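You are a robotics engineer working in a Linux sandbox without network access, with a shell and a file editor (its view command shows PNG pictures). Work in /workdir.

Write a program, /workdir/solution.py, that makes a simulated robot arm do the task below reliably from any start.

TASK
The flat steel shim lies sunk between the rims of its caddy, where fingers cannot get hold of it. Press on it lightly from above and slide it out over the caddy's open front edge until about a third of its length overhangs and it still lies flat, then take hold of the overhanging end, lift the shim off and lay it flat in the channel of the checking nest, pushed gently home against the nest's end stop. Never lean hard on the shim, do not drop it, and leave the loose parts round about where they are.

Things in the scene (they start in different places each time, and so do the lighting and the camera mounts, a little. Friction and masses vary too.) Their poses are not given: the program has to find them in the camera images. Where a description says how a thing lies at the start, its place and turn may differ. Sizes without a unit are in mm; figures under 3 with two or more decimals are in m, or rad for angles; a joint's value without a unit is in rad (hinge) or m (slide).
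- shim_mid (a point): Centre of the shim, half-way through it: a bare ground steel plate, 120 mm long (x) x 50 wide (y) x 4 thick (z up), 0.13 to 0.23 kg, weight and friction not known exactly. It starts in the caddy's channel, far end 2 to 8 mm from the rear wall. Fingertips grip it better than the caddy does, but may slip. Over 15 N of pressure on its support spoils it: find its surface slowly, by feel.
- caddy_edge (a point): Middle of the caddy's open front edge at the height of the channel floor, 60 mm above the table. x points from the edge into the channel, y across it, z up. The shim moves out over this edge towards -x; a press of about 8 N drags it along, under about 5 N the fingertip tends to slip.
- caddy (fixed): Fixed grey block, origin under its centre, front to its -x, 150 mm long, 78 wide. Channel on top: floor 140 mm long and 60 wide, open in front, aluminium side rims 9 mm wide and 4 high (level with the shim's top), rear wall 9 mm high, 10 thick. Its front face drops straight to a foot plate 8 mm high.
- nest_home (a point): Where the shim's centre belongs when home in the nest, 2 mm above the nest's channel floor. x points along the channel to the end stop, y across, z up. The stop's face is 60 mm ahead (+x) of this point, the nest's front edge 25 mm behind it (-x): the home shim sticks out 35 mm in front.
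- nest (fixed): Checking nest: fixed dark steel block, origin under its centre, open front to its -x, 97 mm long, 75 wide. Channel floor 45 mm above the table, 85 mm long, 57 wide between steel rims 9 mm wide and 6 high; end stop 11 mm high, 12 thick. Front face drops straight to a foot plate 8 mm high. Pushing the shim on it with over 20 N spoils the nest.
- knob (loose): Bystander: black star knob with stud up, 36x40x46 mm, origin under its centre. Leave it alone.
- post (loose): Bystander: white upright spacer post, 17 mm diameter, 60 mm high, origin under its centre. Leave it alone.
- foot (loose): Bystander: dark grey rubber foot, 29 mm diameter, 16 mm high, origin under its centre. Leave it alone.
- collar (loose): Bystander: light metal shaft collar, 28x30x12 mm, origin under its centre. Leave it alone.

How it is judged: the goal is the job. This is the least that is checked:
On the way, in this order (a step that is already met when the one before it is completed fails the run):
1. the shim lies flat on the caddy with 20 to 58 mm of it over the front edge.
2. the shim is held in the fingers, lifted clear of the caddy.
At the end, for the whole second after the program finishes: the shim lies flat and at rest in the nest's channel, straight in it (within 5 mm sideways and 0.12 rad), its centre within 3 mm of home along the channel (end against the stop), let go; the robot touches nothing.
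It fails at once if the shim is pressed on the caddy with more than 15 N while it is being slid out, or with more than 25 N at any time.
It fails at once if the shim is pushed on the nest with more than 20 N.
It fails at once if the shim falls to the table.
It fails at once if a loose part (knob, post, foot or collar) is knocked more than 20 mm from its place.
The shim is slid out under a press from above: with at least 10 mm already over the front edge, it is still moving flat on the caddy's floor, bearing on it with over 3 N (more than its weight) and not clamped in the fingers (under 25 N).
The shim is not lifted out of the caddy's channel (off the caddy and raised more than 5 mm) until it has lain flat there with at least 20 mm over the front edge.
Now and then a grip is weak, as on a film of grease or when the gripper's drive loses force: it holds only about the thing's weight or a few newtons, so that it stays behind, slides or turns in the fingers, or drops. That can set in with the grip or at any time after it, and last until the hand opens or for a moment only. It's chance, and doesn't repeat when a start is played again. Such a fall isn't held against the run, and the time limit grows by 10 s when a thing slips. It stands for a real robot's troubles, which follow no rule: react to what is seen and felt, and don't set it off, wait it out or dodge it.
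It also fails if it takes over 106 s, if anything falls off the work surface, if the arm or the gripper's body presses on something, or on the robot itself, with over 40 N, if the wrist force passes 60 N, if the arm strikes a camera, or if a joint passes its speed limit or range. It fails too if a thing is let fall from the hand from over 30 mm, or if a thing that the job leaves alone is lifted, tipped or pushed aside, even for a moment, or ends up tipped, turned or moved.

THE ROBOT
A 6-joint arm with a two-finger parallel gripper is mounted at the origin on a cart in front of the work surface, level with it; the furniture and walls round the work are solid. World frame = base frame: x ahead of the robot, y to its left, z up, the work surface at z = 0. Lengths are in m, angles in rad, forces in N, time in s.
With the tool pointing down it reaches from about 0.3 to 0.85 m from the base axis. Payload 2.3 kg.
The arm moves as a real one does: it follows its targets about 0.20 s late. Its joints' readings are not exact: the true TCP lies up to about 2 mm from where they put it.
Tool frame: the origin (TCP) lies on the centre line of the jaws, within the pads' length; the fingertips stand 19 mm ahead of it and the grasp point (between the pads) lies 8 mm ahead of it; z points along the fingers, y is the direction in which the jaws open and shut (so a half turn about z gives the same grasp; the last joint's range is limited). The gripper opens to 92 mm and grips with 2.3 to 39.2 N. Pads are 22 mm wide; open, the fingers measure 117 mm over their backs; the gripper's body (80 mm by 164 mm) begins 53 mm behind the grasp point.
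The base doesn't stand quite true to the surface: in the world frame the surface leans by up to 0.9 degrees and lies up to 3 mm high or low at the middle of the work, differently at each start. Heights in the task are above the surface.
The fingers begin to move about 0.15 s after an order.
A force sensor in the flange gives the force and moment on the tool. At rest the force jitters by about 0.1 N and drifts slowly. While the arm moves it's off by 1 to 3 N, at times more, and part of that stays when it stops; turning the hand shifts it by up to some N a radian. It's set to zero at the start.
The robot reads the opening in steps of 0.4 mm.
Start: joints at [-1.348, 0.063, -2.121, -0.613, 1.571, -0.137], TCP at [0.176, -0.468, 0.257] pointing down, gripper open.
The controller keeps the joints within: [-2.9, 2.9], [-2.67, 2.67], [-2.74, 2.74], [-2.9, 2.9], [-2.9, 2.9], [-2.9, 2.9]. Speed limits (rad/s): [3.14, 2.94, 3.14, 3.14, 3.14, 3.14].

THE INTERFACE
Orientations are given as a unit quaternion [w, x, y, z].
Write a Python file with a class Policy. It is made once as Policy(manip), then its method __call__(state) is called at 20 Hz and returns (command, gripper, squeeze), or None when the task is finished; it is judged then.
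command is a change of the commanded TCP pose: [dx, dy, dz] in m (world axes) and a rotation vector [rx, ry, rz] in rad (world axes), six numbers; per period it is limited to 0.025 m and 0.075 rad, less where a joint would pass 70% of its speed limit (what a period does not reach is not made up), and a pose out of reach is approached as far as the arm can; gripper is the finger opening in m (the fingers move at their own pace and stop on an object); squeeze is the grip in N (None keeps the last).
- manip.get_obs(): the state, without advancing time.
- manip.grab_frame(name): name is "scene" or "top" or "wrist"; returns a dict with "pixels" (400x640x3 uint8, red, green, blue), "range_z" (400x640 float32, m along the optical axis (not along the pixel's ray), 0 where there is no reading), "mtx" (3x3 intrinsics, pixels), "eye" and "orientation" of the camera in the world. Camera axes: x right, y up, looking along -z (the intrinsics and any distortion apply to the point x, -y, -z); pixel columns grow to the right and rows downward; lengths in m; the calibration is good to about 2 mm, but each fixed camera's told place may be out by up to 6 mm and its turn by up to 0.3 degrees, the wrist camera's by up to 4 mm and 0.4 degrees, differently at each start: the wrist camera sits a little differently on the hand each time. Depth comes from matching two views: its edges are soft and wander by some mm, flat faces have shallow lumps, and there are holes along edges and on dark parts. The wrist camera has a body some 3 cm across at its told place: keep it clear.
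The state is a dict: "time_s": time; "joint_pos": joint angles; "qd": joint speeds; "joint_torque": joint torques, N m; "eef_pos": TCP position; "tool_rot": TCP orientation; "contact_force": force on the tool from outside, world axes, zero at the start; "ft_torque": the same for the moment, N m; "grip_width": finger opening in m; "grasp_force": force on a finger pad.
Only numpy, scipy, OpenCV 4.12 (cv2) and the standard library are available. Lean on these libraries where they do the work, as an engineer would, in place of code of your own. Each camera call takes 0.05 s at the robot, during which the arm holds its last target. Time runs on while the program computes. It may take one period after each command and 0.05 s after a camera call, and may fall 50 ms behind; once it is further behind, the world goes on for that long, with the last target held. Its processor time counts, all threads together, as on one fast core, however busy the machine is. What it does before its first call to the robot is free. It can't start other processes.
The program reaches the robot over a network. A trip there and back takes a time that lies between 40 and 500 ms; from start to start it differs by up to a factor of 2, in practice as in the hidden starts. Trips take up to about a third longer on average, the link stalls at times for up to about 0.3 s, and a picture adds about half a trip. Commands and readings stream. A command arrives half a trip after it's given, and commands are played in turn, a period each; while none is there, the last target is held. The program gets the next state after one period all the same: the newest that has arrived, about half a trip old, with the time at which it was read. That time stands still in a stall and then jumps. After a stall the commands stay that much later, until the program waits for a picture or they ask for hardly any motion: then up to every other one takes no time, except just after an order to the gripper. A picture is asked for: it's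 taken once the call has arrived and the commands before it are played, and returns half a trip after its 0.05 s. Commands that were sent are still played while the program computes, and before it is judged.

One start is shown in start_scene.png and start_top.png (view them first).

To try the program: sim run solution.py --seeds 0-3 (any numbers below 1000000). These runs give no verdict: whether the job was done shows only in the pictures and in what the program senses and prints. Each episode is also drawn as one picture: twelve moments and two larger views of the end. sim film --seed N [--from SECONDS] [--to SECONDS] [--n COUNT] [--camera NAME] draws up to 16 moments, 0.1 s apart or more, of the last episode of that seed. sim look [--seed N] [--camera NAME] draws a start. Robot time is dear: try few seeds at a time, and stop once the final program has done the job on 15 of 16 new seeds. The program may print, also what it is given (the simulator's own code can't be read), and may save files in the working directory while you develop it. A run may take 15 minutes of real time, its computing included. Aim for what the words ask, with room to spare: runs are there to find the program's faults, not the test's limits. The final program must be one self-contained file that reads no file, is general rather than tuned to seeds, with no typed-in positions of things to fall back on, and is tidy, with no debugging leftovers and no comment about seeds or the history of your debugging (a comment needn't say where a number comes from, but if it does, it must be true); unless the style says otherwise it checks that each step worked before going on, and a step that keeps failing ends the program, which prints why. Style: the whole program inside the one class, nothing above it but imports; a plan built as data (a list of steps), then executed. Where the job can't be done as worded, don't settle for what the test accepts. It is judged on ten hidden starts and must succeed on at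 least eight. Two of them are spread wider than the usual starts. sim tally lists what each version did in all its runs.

View /workdir/start_scene.png

View /workdir/start_top.png

```bash
cd /workdir; ls -la; sim --help; sim run --help; sim look --help; sim film --help; python3 -c "import numpy,scipy,cv2;print(numpy.__version__,scipy.__version__)"; nproc
```

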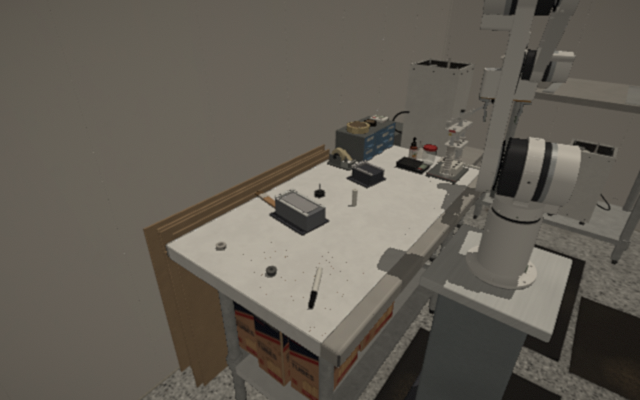

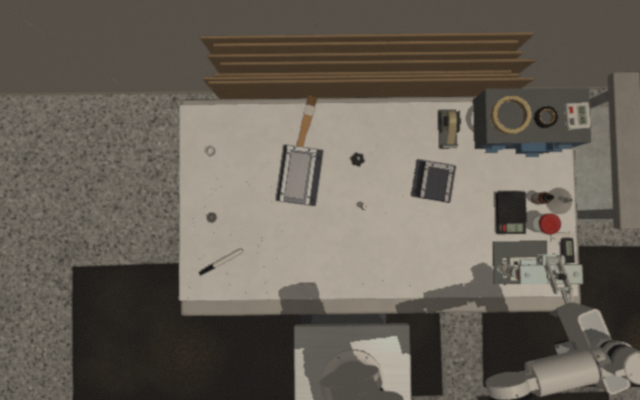

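```text
total 592
drwxr-xr-x  3 agent agent   4096 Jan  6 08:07 .
drwxr-xr-x 23 root  root    4096 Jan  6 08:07 ..
drwxr-xr-x  2 agent agent   4096 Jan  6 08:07 pics
-rw-r--r--  1 agent agent 281662 Jan  1  1970 start_scene.png
-rw-r--r--  1 agent agent 310194 Jan  1  1970 start_top.png
usage: sim [-h] {run,look,film,tally} ...

positional arguments:
  {run,look,film,tally}

options:
  -h, --help            show this help message and exit
usage: sim run [-h] [--seeds SEEDS] [--film] program

positional arguments:
  program

options:
  -h, --help     show this help message and exit
  --seeds SEEDS
  --film
usage: sim look [-h] [--seed SEED] [--camera CAMERA]

options:
  -h, --help       show this help message and exit
  --seed SEED
  --camera CAMERA
usage: sim film [-h] [--seed SEED] [--from START] [--to STOP] [--n N]
                [--camera CAMERA]

options:
  -h, --help       show this help message and exit
  --seed SEED
  --from START
  --to STOP
  --n N
  --camera CAMERA
2.3.5 1.16.1
4
```

```bash
cd /workdir; for s in 1 2 3 4 5 6 7 8; do sim look --seed $s --camera top; done; sim look --seed 1 --camera wrist; ls pics; sim tally
```

```text
picture: /workdir/pics/look_1.png
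picture: /workdir/pics/look_2.png
picture: /workdir/pics/look_3.png
picture: /workdir/pics/look_4.png
picture: /workdir/pics/look_5.png
picture: /workdir/pics/look_6.png
picture: /workdir/pics/look_7.png
picture: /workdir/pics/look_8.png
picture: /workdir/pics/look_9.png
look_1.png
look_2.png
look_3.png
look_4.png
look_5.png
look_6.png
look_7.png
look_8.png
look_9.png
no runs yet
```

```bash
cd /workdir; python3 -c "
import cv2,numpy as np
I=[cv2.imread(f'pics/look_{i}.png') for i in range(1,10)]
print([i.shape for i in I])
I=[cv2.resize(i,(640,400)) for i in I]
cv2.imwrite('m.png',np.vstack([np.hstack(I[i:i+3]) for i in (0,3,6)]))"
```

View /workdir/m.png

```text
[(400, 640, 3), (400, 640, 3), (400, 640, 3), (400, 640, 3), (400, 640, 3), (400, 640, 3), (400, 640, 3), (400, 640, 3), (400, 640, 3)]
```

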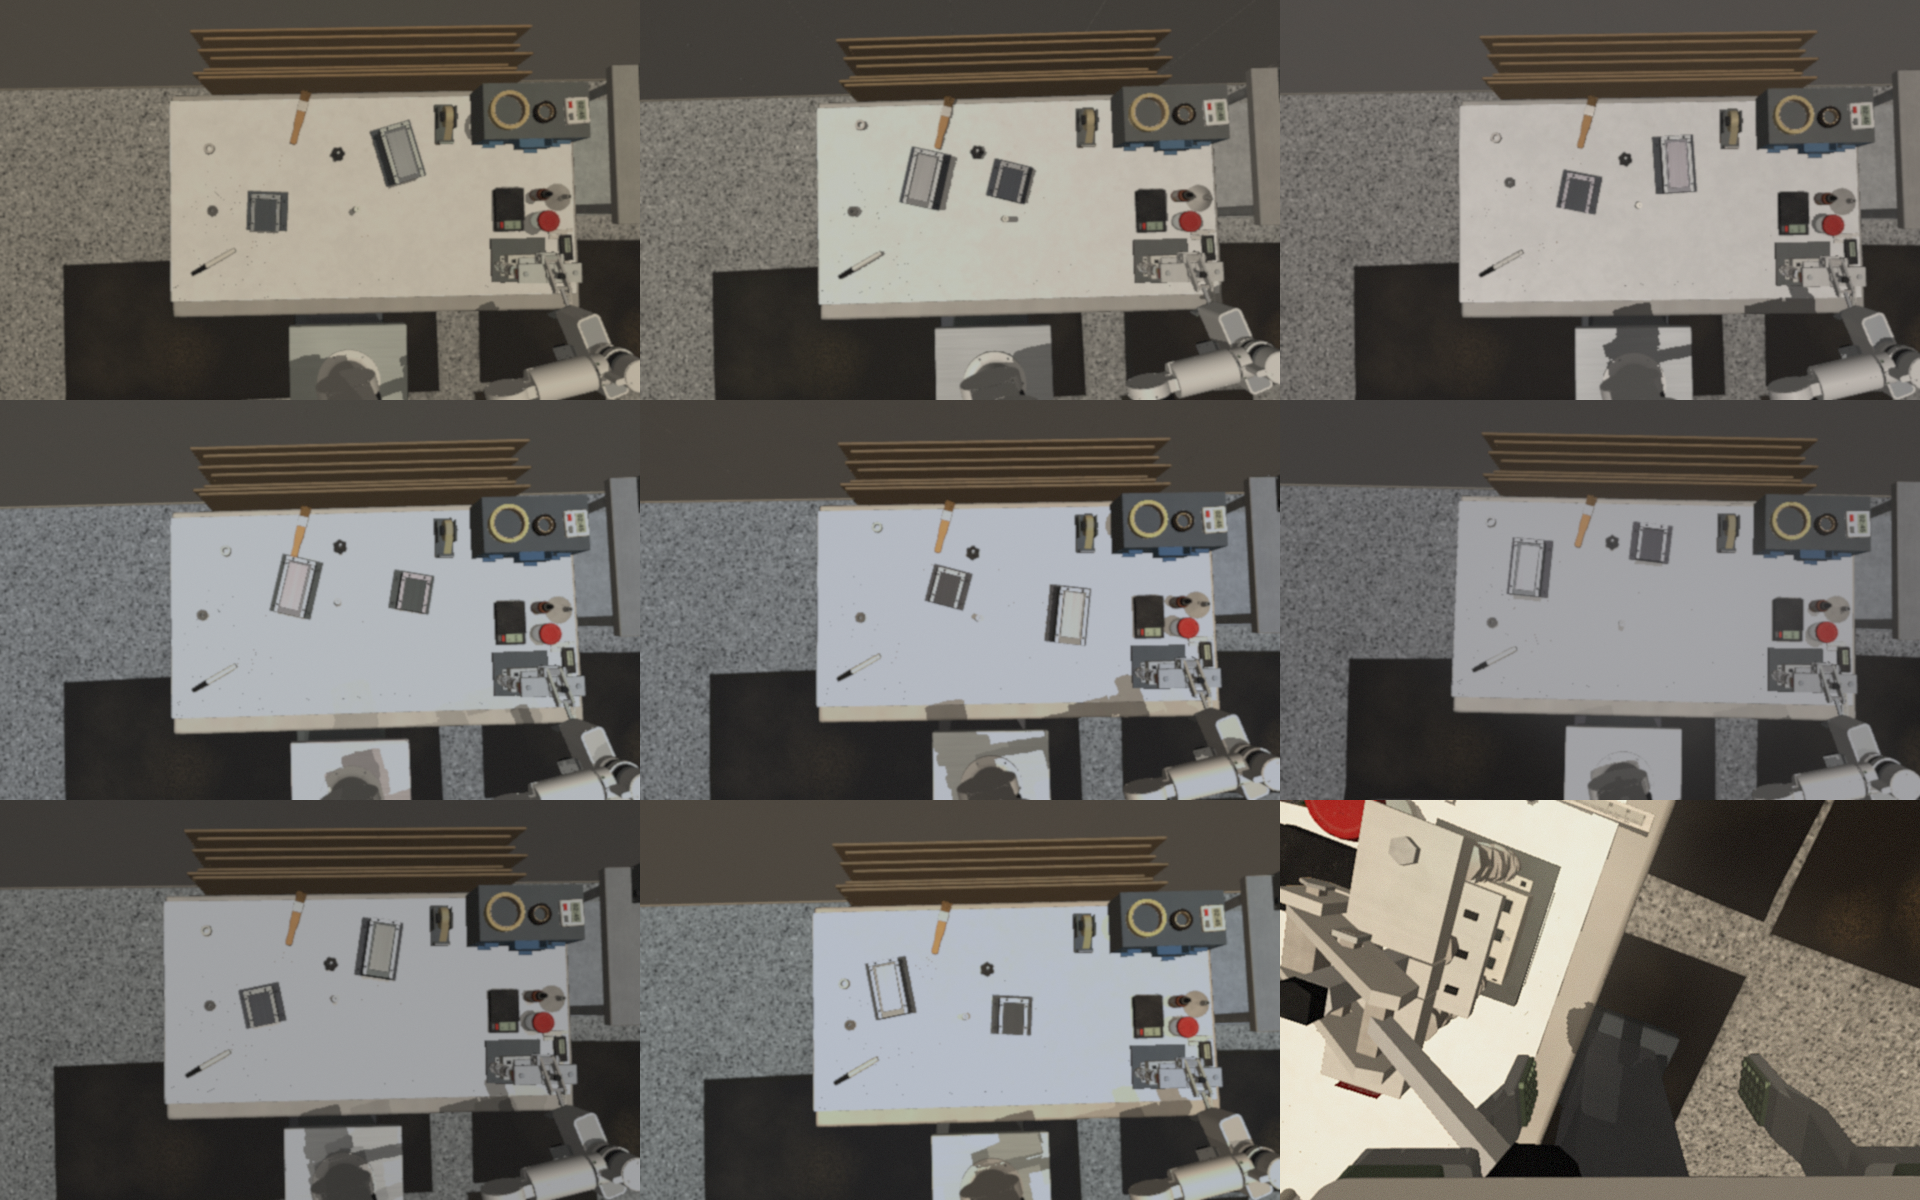

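```bash
cd /workdir; mkdir -p d; cat > grab.py <<'E'
import numpy as np, pickle, time,os
class Policy:
    def __init__(s,m): s.m=m
    def __call__(s,st):
        print(st)
        F={}
        for n in ('top','scene','wrist'):
            F[n]=s.m.grab_frame(n); print(n,{k:v for k,v in F[n].items() if k not in('pixels','range_z')}, s.m.get_obs()['time_s'])
        F['st']=st
        pickle.dump(F,open('d/g_%d.pkl'%len(os.listdir('d')),'wb'))
        return None
E
sim run grab.py --seeds 1-2; ls d
```

```text
seed 1: ran (2.39 s)
  peaks (forces smoothed over 0.04 s; joint_speed as a share of its limit): {'wrist_N': 0.01, 'joint_speed': 0.0}
  printed:
    {'time_s': 0.0, 'joint_pos': array([-1.34800634,  0.06392106, -2.12153831, -0.61256735,  1.57079769,
           -0.13699842]), 'qd': array([-0.00017354,  0.00025112, -0.00102198,  0.00037168,  0.00143334,
            0.00131266]), 'joint_torque': array([  0.2228247 , -15.59164995,  13.7384075 ,  -3.72893232,
             0.04005547,   0.03382611]), 'eef_pos': array([ 0.17594576, -0.46750959,  0.25666602]), 'tool_rot': array([-7.08987341e-04,  8.22214906e-01, -5.69176203e-01, -7.71570503e-04]), 'contact_force': array([0., 0., 0.]), 'ft_torque': array([0.01025822, 0.00683842, 0.00386541]), 'grasp_force': 0.0, 'grip_width': 0.091884}
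    top {'mtx': array([[503.37810558,   0.        , 323.87522285],
           [  0.        , 503.37810558, 194.79522594],
           [  0.        ,   0.        ,   1.        ]]), 'eye': array([0.47304049, 0.07420051, 1.37623735]), 'orientation': array([-0.70025892, -0.00478402,  0.00987215,  0.71380466])} 0.2417
    scene {'mtx': array([[375.46801282,   0.        , 320.30410667],
           [  0.        , 375.46801282, 199.38977024],
           [  0.        ,   0.        ,   1.        ]]), 'eye': array([-0.06420311,  0.90226819,  0.62563297]), 'orientation': array([-0.27317616, -0.15724898,  0.48161804,  0.81773566])} 0.6167
    wrist {'mtx': array([[372.52006861,   0.        , 321.90199888],
           [  0.        , 372.52006861, 196.89198821],
           [  0.        ,   0.        ,   1.        ]]), 'eye': array([ 0.22333404, -0.54111902,  0.38775638]), 'orientation': array([-0.17700382,  0.02778392, -0.15569676,  0.97141969])} 0.9667
seed 2: ran (2.48 s)
  peaks (forces smoothed over 0.04 s; joint_speed as a share of its limit): {'wrist_N': 0.02, 'joint_speed': 0.0}
  printed:
    {'time_s': 0.0, 'joint_pos': array([-1.34798976,  0.06391586, -2.1215397 , -0.61256349,  1.5707994 ,
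           -0.13699566]), 'qd': array([-0.0006096 , -0.00058097,  0.00129822,  0.00109475,  0.00086218,
           -0.001234  ]), 'joint_torque': array([-1.02586860e-01, -1.54574652e+01,  1.37788981e+01, -3.74089881e+00,
           -8.23811371e-03, -2.60616571e-02]), 'eef_pos': array([ 0.17595358, -0.46750542,  0.25666713]), 'tool_rot': array([-7.09625696e-04,  8.22218839e-01, -5.69170522e-01, -7.71013770e-04]), 'contact_force': array([0., 0., 0.]), 'ft_torque': array([-0.00015748,  0.00149029,  0.00112382]), 'grasp_force': 0.0, 'grip_width': 0.091884}
    top {'mtx': array([[503.37810558,   0.        , 323.87522285],
           [  0.        , 503.37810558, 194.79522594],
           [  0.        ,   0.        ,   1.        ]]), 'eye': array([0.43851705, 0.05093266, 1.40364781]), 'orientation': array([-0.69617033, -0.02540408,  0.01542443,  0.71726117])} 0.3
    scene {'mtx': array([[375.46801282,   0.        , 320.30410667],
           [  0.        , 375.46801282, 199.38977024],
           [  0.        ,   0.        ,   1.        ]]), 'eye': array([-0.09442739,  0.87653662,  0.63130596]), 'orientation': array([-0.26648836, -0.15932901,  0.47911364,  0.82100447])} 0.675
    wrist {'mtx': array([[372.52006861,   0.        , 321.90199888],
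           [  0.        , 372.52006861, 196.89198821],
           [  0.        ,   0.        ,   1.        ]]), 'eye': array([ 0.22335046, -0.54111003,  0.38775383]), 'orientation': array([-0.17701006,  0.02778225, -0.15569646,  0.97141865])} 1.0167
2 run
g_0.pkl
g_1.pkl
```

```bash
cd /workdir; cat > u.py <<'E'
import numpy as np,pickle,cv2
from scipy.spatial.transform import Rotation as R
def rot(q): return R.from_quat(q,scalar_first=True).as_matrix()
def cloud(f):
    z=f['range_z'];K=f['mtx'];v,u=np.mgrid[:400,:640]
    p=np.stack([(u-K[0,2])/K[0,0]*z,-(v-K[1,2])/K[1,1]*z,-z],-1)
    return p@rot(f['orientation']).T+f['eye'],z>0
def hv(f,lo=-.01,hi=.09):
    P,ok=cloud(f); im=cv2.applyColorMap(np.clip((P[...,2]-lo)/(hi-lo)*255,0,255).astype('u1'),cv2.COLORMAP_TURBO); im[~ok]=0; return im
E
python3 -c "
from u import *
rows=[]
for i in (0,1):
  F=pickle.load(open(f'd/g_{i}.pkl','rb'))
  t=F['top'];rows.append(np.hstack([cv2.resize(x[70:330,150:610],None,fx=2,fy=2,interpolation=0) for x in (t['pixels'][...,::-1],hv(t))]))
  Rt=rot(F['st']['tool_rot']);w=F['wrist'];print(Rt,Rt.T@(w['eye']-F['st']['eef_pos']),Rt.T@rot(w['orientation']))
cv2.imwrite('m.png',np.vstack(rows))
cv2.imwrite('m2.png',np.hstack([hv(F['scene'],-.01,.5),hv(F['top'],-.01,.5),hv(F['wrist'],-.01,.5)]))
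P,ok=cloud(t); m=ok&(P[...,2]>.08)&(P[...,0]>.2)&(P[...,0]<.9)&(abs(P[...,1])<.7)
H=np.zeros((16,30))
np.maximum.at(H,(((P[m][:,0]-.2)/.05).astype(int),((P[m][:,1]+.7)/.05).astype(int)),P[m][:,2])
np.set_printoptions(linewidth=250);print((H*100).astype(int))
"
```

View /workdir/m.png

View /workdir/m2.png

```text
[[ 3.52075709e-01 -9.35971411e-01 -4.61716091e-04]
 [-9.35969223e-01 -3.52075894e-01  2.04419906e-03]
 [-2.07587098e-03 -2.87560781e-04 -9.99997804e-01]] [ 0.08530829 -0.01847567 -0.13126243] [[ 4.99743957e-04  9.50619777e-01  3.10357518e-01]
 [ 9.99999514e-01 -7.38734406e-04  6.52511412e-04]
 [ 8.49562030e-04  3.10357041e-01 -9.50619685e-01]]
[[ 3.52088645e-01 -9.35966545e-01 -4.60088039e-04]
 [-9.35964357e-01 -3.52088827e-01  2.04461185e-03]
 [-2.07568015e-03 -2.89258612e-04 -9.99997804e-01]] [ 0.0853071  -0.01848444 -0.13125871] [[ 4.97917256e-04  9.50620095e-01  3.10356548e-01]
 [ 9.99999512e-01 -7.38064166e-04  6.56347081e-04]
 [ 8.52999772e-04  3.10356070e-01 -9.50619999e-01]]
[[ 0  0  0 23 52 52  0  0  0  0  0  0  0  0  0  0  0  0  0  0  0  0  0  0  0  0  0  0  0  0]
 [ 0  0  0 21 41 41 20  0  0  0  0  0  0  0  0  0  0  0  0  0  0  0  0  0  0  0  0  0  0  0]
 [ 0  0  0 20 25 24 20  0  0  0  0  0  0  0  0  0  0  0  0  0  0  0  0  0  0  0  0  0  0  0]
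 [ 0  0  0 17 21 21  0  0  0  0  0  0  0  0  0  0  0  0  0  0  0  0  0  0  0  0  0  0  0  0]
 [ 0  0  0  0  0  0  0  0  0  0  0  0  0  0  0  0  0  0  0  0  0  0  0  0  0  0  0  0  0  0]
 [ 0  0  0  9  0  0  0  0  0  0  0  0  0  0  0  0  0  0  0  0  0  0  0  0  0  0  0  0  0  0]
 [ 0  0  0  8  0  0  0  0  0  0  0  0  0  0  0  0  0  0  0  0  0  0  0  0  0  0  0  0  0  0]
 [ 0  0  0  0  0  0  0  0  0  0  0  0  0  0  0  0  0  0  0  0  0  0  0  0  0  0  0  0  0  0]
 [ 0 11 11 11 11 11 12 10  0  0  0  0  0  0  0  0  0  0  0  0  0  0  0  0  0  0  0  0  0  0]
 [ 0 12 13 13 13 14 14 11  0  0  0  0  0  0  0  0  0  0  0  0  0  0  0  0  0  0  0  0  0  0]
 [ 0 12 13 13 13 14 14 11  0  0  0  0  0  0  0  0  0  0  0  0  0  0  0  0  0  0  0  0  0  0]
 [ 0 11 11 11 12 14 13 11  0  0  0  0  0  0  0  0  0  0  0  0  0  0  0  0  0  0  0  0  0  0]
 [ 0  0  0  0  0  0  0  0  0  0  0  0  0  0  0  0  0  0  0  0  0  0  0  0  0  0  0  0  0  0]
 [ 0  0  0  0  0  0  0  0  0  0  0  0  0  0  0  0  0  0  0  0  0  0  0  0  0  0  0  0  0  0]
 [ 0  0  0  0  0  0  0  0  0  0  0  0  0  0  0  0  0  0  0  0  0  0  0  0  0  0  0  0  0  0]
 [ 0  0  0  0  0  0  0  0  0  0  0  0  0  0  0  0  0  0  0  0  0  0  0  0  0  0  0  0  0  0]]
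```

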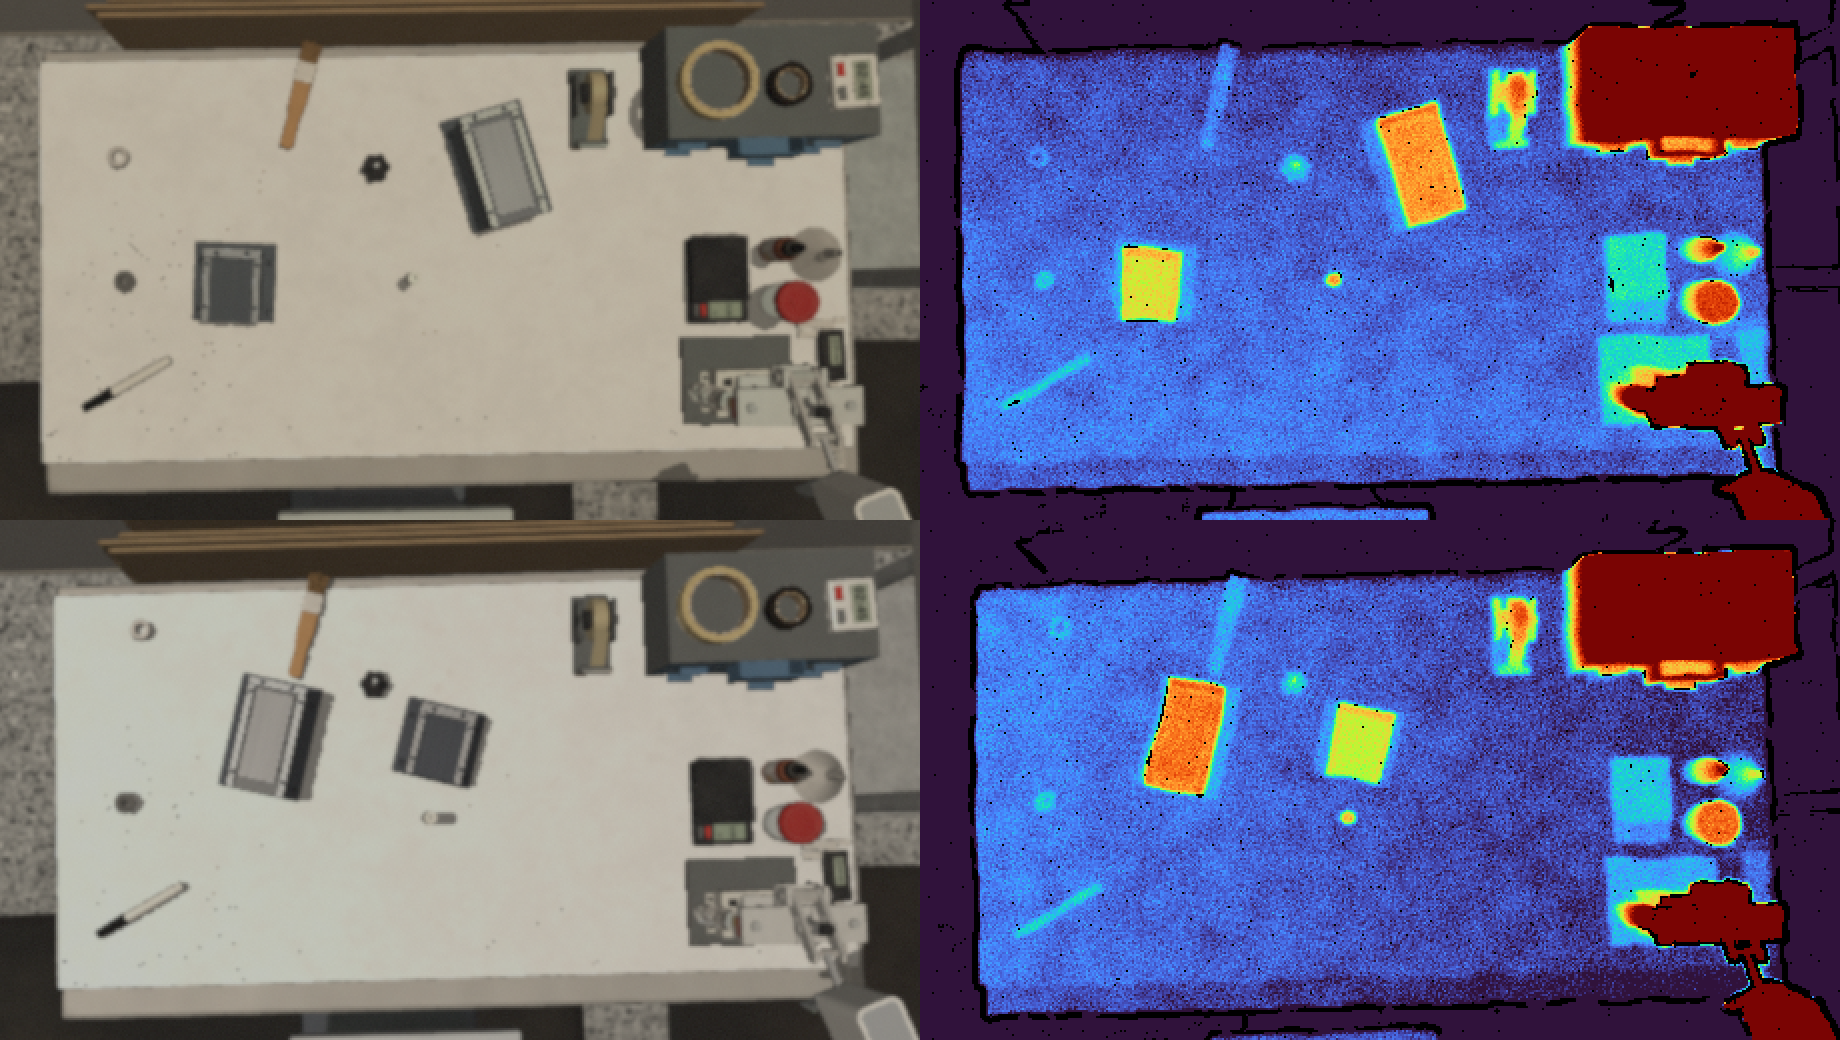

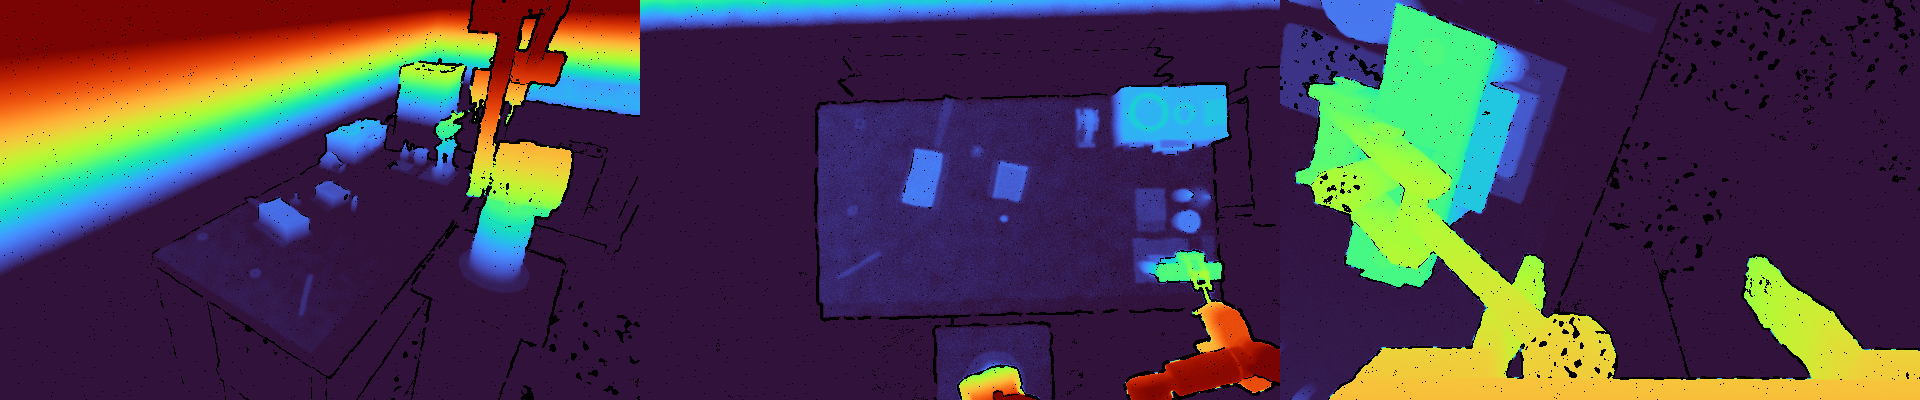

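```bash
cd /workdir; python3 -c "
from u import *
F=pickle.load(open(f'd/g_0.pkl','rb'))
P,ok=cloud(F['wrist'])
for uv in [(280,360),(300,340),(250,330),(200,280),(150,230),(100,170),(40,100),(150,60),(245,275),(480,275),(400,395)]: print(uv,P[uv[1],uv[0]].round(3))
S=2000
ims=[]
for a,b,o in ((0,1,(0,-.7)),(0,2,(0,0)),(1,2,(-.7,0))):
  im=np.full((1000,640,3),255,'u1')
  for n,c in (('top',(0,160,0)),('scene',(255,0,0)),('wrist',(0,0,255))):
    P,ok=cloud(F[n]);p=P[ok];p=p[(p[:,2]>.1)&(p[:,0]>.05)&(p[:,0]<.45)&(p[:,1]<-.3)&(p[:,1]>-.7)]
    for q in p: cv2.circle(im,(int((q[a]-o[0])*1500),int(999-(q[b]-o[1])*1500)),1,c,-1)
  ims.append(im)
cv2.imwrite('m.png',np.hstack(ims))
cv2.imwrite('m2.png',cv2.resize(F['scene']['pixels'][0:220,380:600,::-1],None,fx=4,fy=4))
"
```

View /workdir/m.png

View /workdir/m2.png

```text
(280, 360) [ 0.209 -0.472  0.309]
(300, 340) [ 0.103 -0.111 -0.157]
(250, 330) [ 0.201 -0.225 -0.003]
(200, 280) [ 0.277 -0.275  0.002]
(150, 230) [ 0.3   -0.401  0.145]
(100, 170) [ 0.29  -0.479  0.25 ]
(40, 100) [ 0.338 -0.486  0.216]
(150, 60) [ 0.3   -0.519  0.204]
(245, 275) [ 0.225 -0.459  0.256]
(480, 275) [ 0.137 -0.492  0.256]
(400, 395) [ 0.186 -0.488  0.327]
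```

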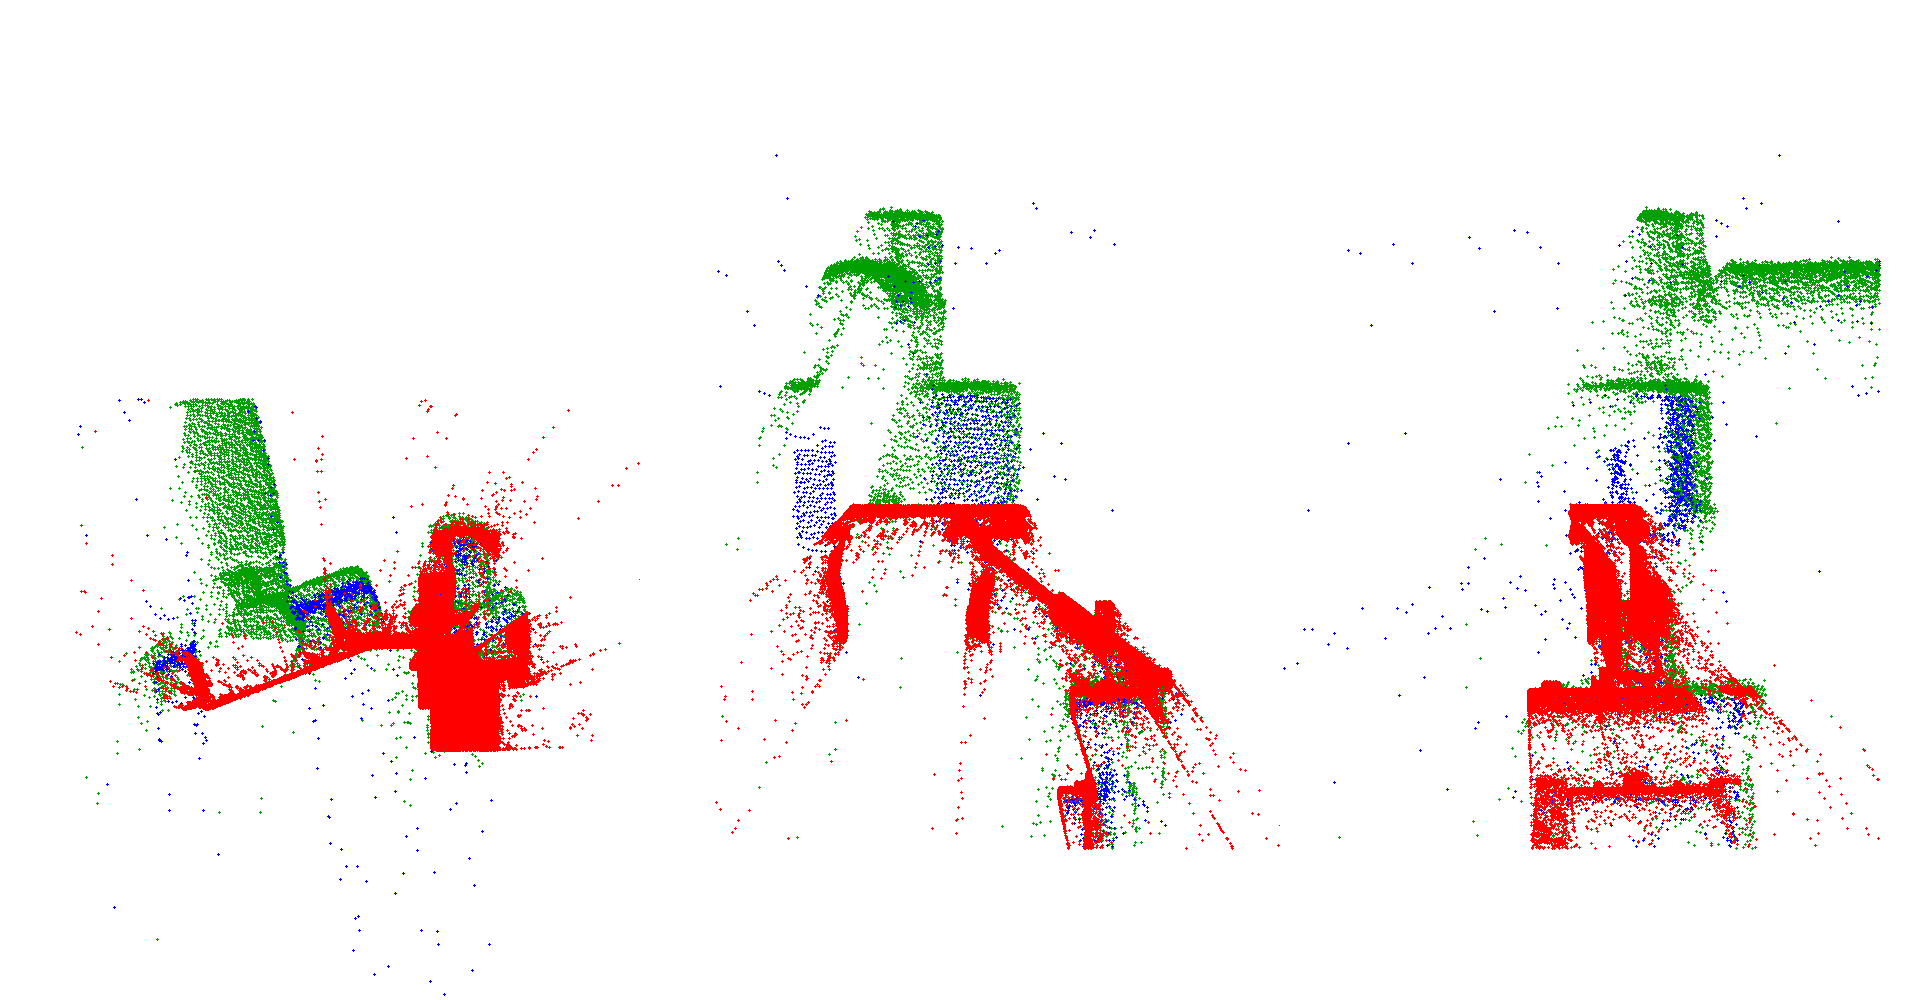

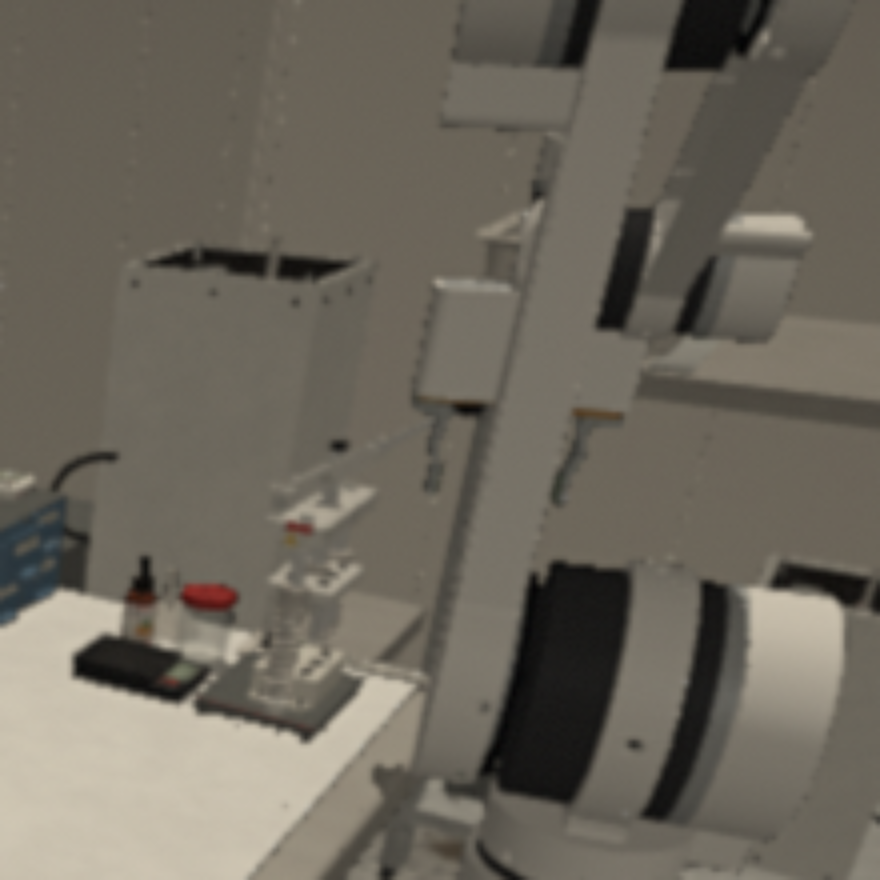

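```bash
cd /workdir; cat > ex1.py <<'E'
import numpy as np, pickle, os, cv2
from scipy.spatial.transform import Rotation as R
def rot(q): return R.from_quat(q,scalar_first=True).as_matrix()
def cloud(f):
    z=f['range_z'];K=f['mtx'];v,u=np.mgrid[:400,:640]
    p=np.stack([(u-K[0,2])/K[0,0]*z,-(v-K[1,2])/K[1,1]*z,-z],-1)
    return p@rot(f['orientation']).T+f['eye'],z>0
def down(y): return R.from_euler('z',y)*R.from_euler('x',np.pi)
class Policy:
    def __init__(s,m): s.m=m; s.g=s.run(); s.L=[]; s.F={}; s.w=.092; s.sq=20; s.tag=''
    def __call__(s,st):
        s.st=st
        if not s.L: s.p=st['eef_pos'].copy(); s.r=R.from_quat(st['tool_rot'],scalar_first=True)
        try: c=next(s.g)
        except StopIteration:
            pickle.dump((s.F,s.L),open('d/e_%d.pkl'%len(os.listdir('d')),'wb')); return None
        s.p=s.p+c[:3]; s.r=R.from_rotvec(c[3:])*s.r
        s.L.append(dict(st,cmd=s.p.copy(),tag=s.tag))
        return c,s.w,s.sq
    def wait(s,t):
        for _ in range(int(t*20)): yield np.zeros(6)
    def move(s,p,yaw,v=.25,lin=False):
        d=np.r_[p-s.p,(down(yaw)*s.r.inv()).as_rotvec()]
        n=int(max(np.linalg.norm(d[:3])/v,np.linalg.norm(d[3:])/.8,.4)*20)+1
        u=np.linspace(0,1,n+1); u=u if lin else u*u*(3-2*u)
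        for k in np.diff(u): yield d*k
    def snap(s,n):
        yield from s.wait(.9)
        s.F[n]=s.m.grab_frame('wrist'); s.F[n]['st']=s.m.get_obs(); print(n,(s.st['eef_pos']-s.p).round(4),s.st['joint_pos'].round(2),s.st['contact_force'].round(2))
    def run(s):
        f=s.F['top']=s.m.grab_frame('top');P,ok=cloud(f)
        m=ok&(abs(P[...,2])<.02)&(P[...,0]>.25)&(P[...,0]<.8)&(abs(P[...,1])<.4)
        q=P[m][::5];pl=np.linalg.lstsq(np.c_[q[:,:2],np.ones(len(q))],q[:,2],rcond=None)[0]
        H=P[...,2]-P[...,:2]@pl[:2]-pl[2]
        n,lab=cv2.connectedComponents(cv2.medianBlur((ok&(H>.036)&(H<.085)).astype('u1'),3))
        O={}
        for i in range(1,n):
            k=lab==i
            if k.sum()<400: continue
            c,(a,b),an=cv2.minAreaRect(P[k][:,:2].astype('f4')); an=np.radians(an)
            if a<b: a,b,an=b,a,an+np.pi/2
            an=(an+np.pi/2)%np.pi-np.pi/2; h=np.median(H[k]); print(c,a,b,an,h)
            if abs(b-.08)<.012 and abs(a-.153)<.012 and h>.057: O['c']=(np.array(c),an)
            if abs(b-.078)<.012 and abs(a-.1)<.012 and .04<h<.055: O['n']=(np.array(c),an)
        def at(k,x,z):
            c,a=O[k];xy=c+x*np.array([np.cos(a),np.sin(a)]); return np.r_[xy,z+xy@pl[:2]+pl[2]],a
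        y0=np.arctan2(*s.r.as_matrix()[1::-1,0])
        yield from s.move(s.p+[0,0,.12],y0,.2)
        yield from s.move(np.array([.42,-.2,.36]),-.4)
        yield from s.move(*at('n',-.06,.16)); yield from s.snap('n1')
        yield from s.move(*at('n',-.065,.1)); yield from s.snap('n2')
        yield from s.move(*at('n',-.065,.16))
        yield from s.move(*at('c',-.04,.18)); yield from s.snap('c1')
        yield from s.move(*at('c',-.06,.12)); yield from s.snap('c2')
        s.w=0.0
        yield from s.move(*at('c',.03,.064+.019+.012),.1); yield from s.snap('c3')
        f0=s.st['contact_force'].copy(); s.tag='desc'
        for i in range(400):
            if s.st['contact_force'][2]-f0[2]>2: break
            yield np.array([0,0,-.00007,0,0,0])
        s.tag='hold'; yield from s.wait(1.2)
        for i in range(12):
            print(s.p[2],s.st['eef_pos'][2],s.st['contact_force']-f0)
            if s.st['contact_force'][2]-f0[2]>7.5: break
            yield np.array([0,0,-.00015,0,0,0]); yield from s.wait(.9)
        s.tag='slide'; a=O['c'][1]; d=-np.array([np.cos(a),np.sin(a)])
        for i in range(110):
            fz=s.st['contact_force'][2]-f0[2]
            yield np.r_[d*.0005,d@pl[:2]*.0005+np.clip((fz-8)*4e-6,-3e-5,3e-5),0,0,0]
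        s.tag='end'; yield from s.wait(.8)
        yield from s.move(s.p+[0,0,.02],a,.04); s.w=.07
        yield from s.move(*at('c',-.09,.12)); yield from s.snap('c4')
E
sim run ex1.py --seeds 2; ls d pics
```

```text
seed 2: stopped at 2.51 s: the program stopped with an error, or used up its computing time (2.51 s)
  peaks (forces smoothed over 0.04 s; joint_speed as a share of its limit): {'wrist_N': 0.82, 'joint_speed': 0.27}
  printed:
    Traceback (most recent call last):
      File "/workdir/ex1.py", line 14, in __call__
        try: c=next(s.g)
               ~~~~^^^^^
      File "/workdir/ex1.py", line 50, in run
        yield from s.move(*at('n',-.06,.16)); yield from s.snap('n1')
                           ~~^^^^^^^^^^^^^^
      File "/workdir/ex1.py", line 46, in at
        c,a=O[k];xy=c+x*np.array([np.cos(a),np.sin(a)]); return np.r_[xy,z+xy@pl[:2]+pl[2]],a
            ~^^^
    KeyError: 'n'
    (0.7328912019729614, 0.06918281316757202) 1.7679686546325684 0.5886672139167786 1.5686113362785408 0.060530699540705946
    (0.5548508763313293, -0.19094955921173096) 0.5311742424964905 0.19729027152061462 -0.9775063538947499 0.06339065114382894
    (0.5712901949882507, -0.14155451953411102) 0.4597855806350708 0.08554093539714813 -0.7830226237050977 0.05409583355493633
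    (0.5479055047035217, 0.12397441267967224) 0.2102613002061844 0.15809465944766998 1.2334505157212514 0.06255367719892102
    (0.5087407827377319, -0.03390170633792877) 0.20142905414104462 0.08910246193408966 -0.462872777211067 0.045421747084143364
    (0.4377870559692383, -0.25907889008522034) 0.6197466254234314 0.05928958207368851 1.5384996396232875 0.07195435394644178
seed 2 drawn, picture: /workdir/pics/film_3_2.png
1 run
d:
g_0.pkl
g_1.pkl

pics:
film_3_2.png
look_1.png
look_2.png
look_3.png
look_4.png
look_5.png
look_6.png
look_7.png
look_8.png
look_9.png
```

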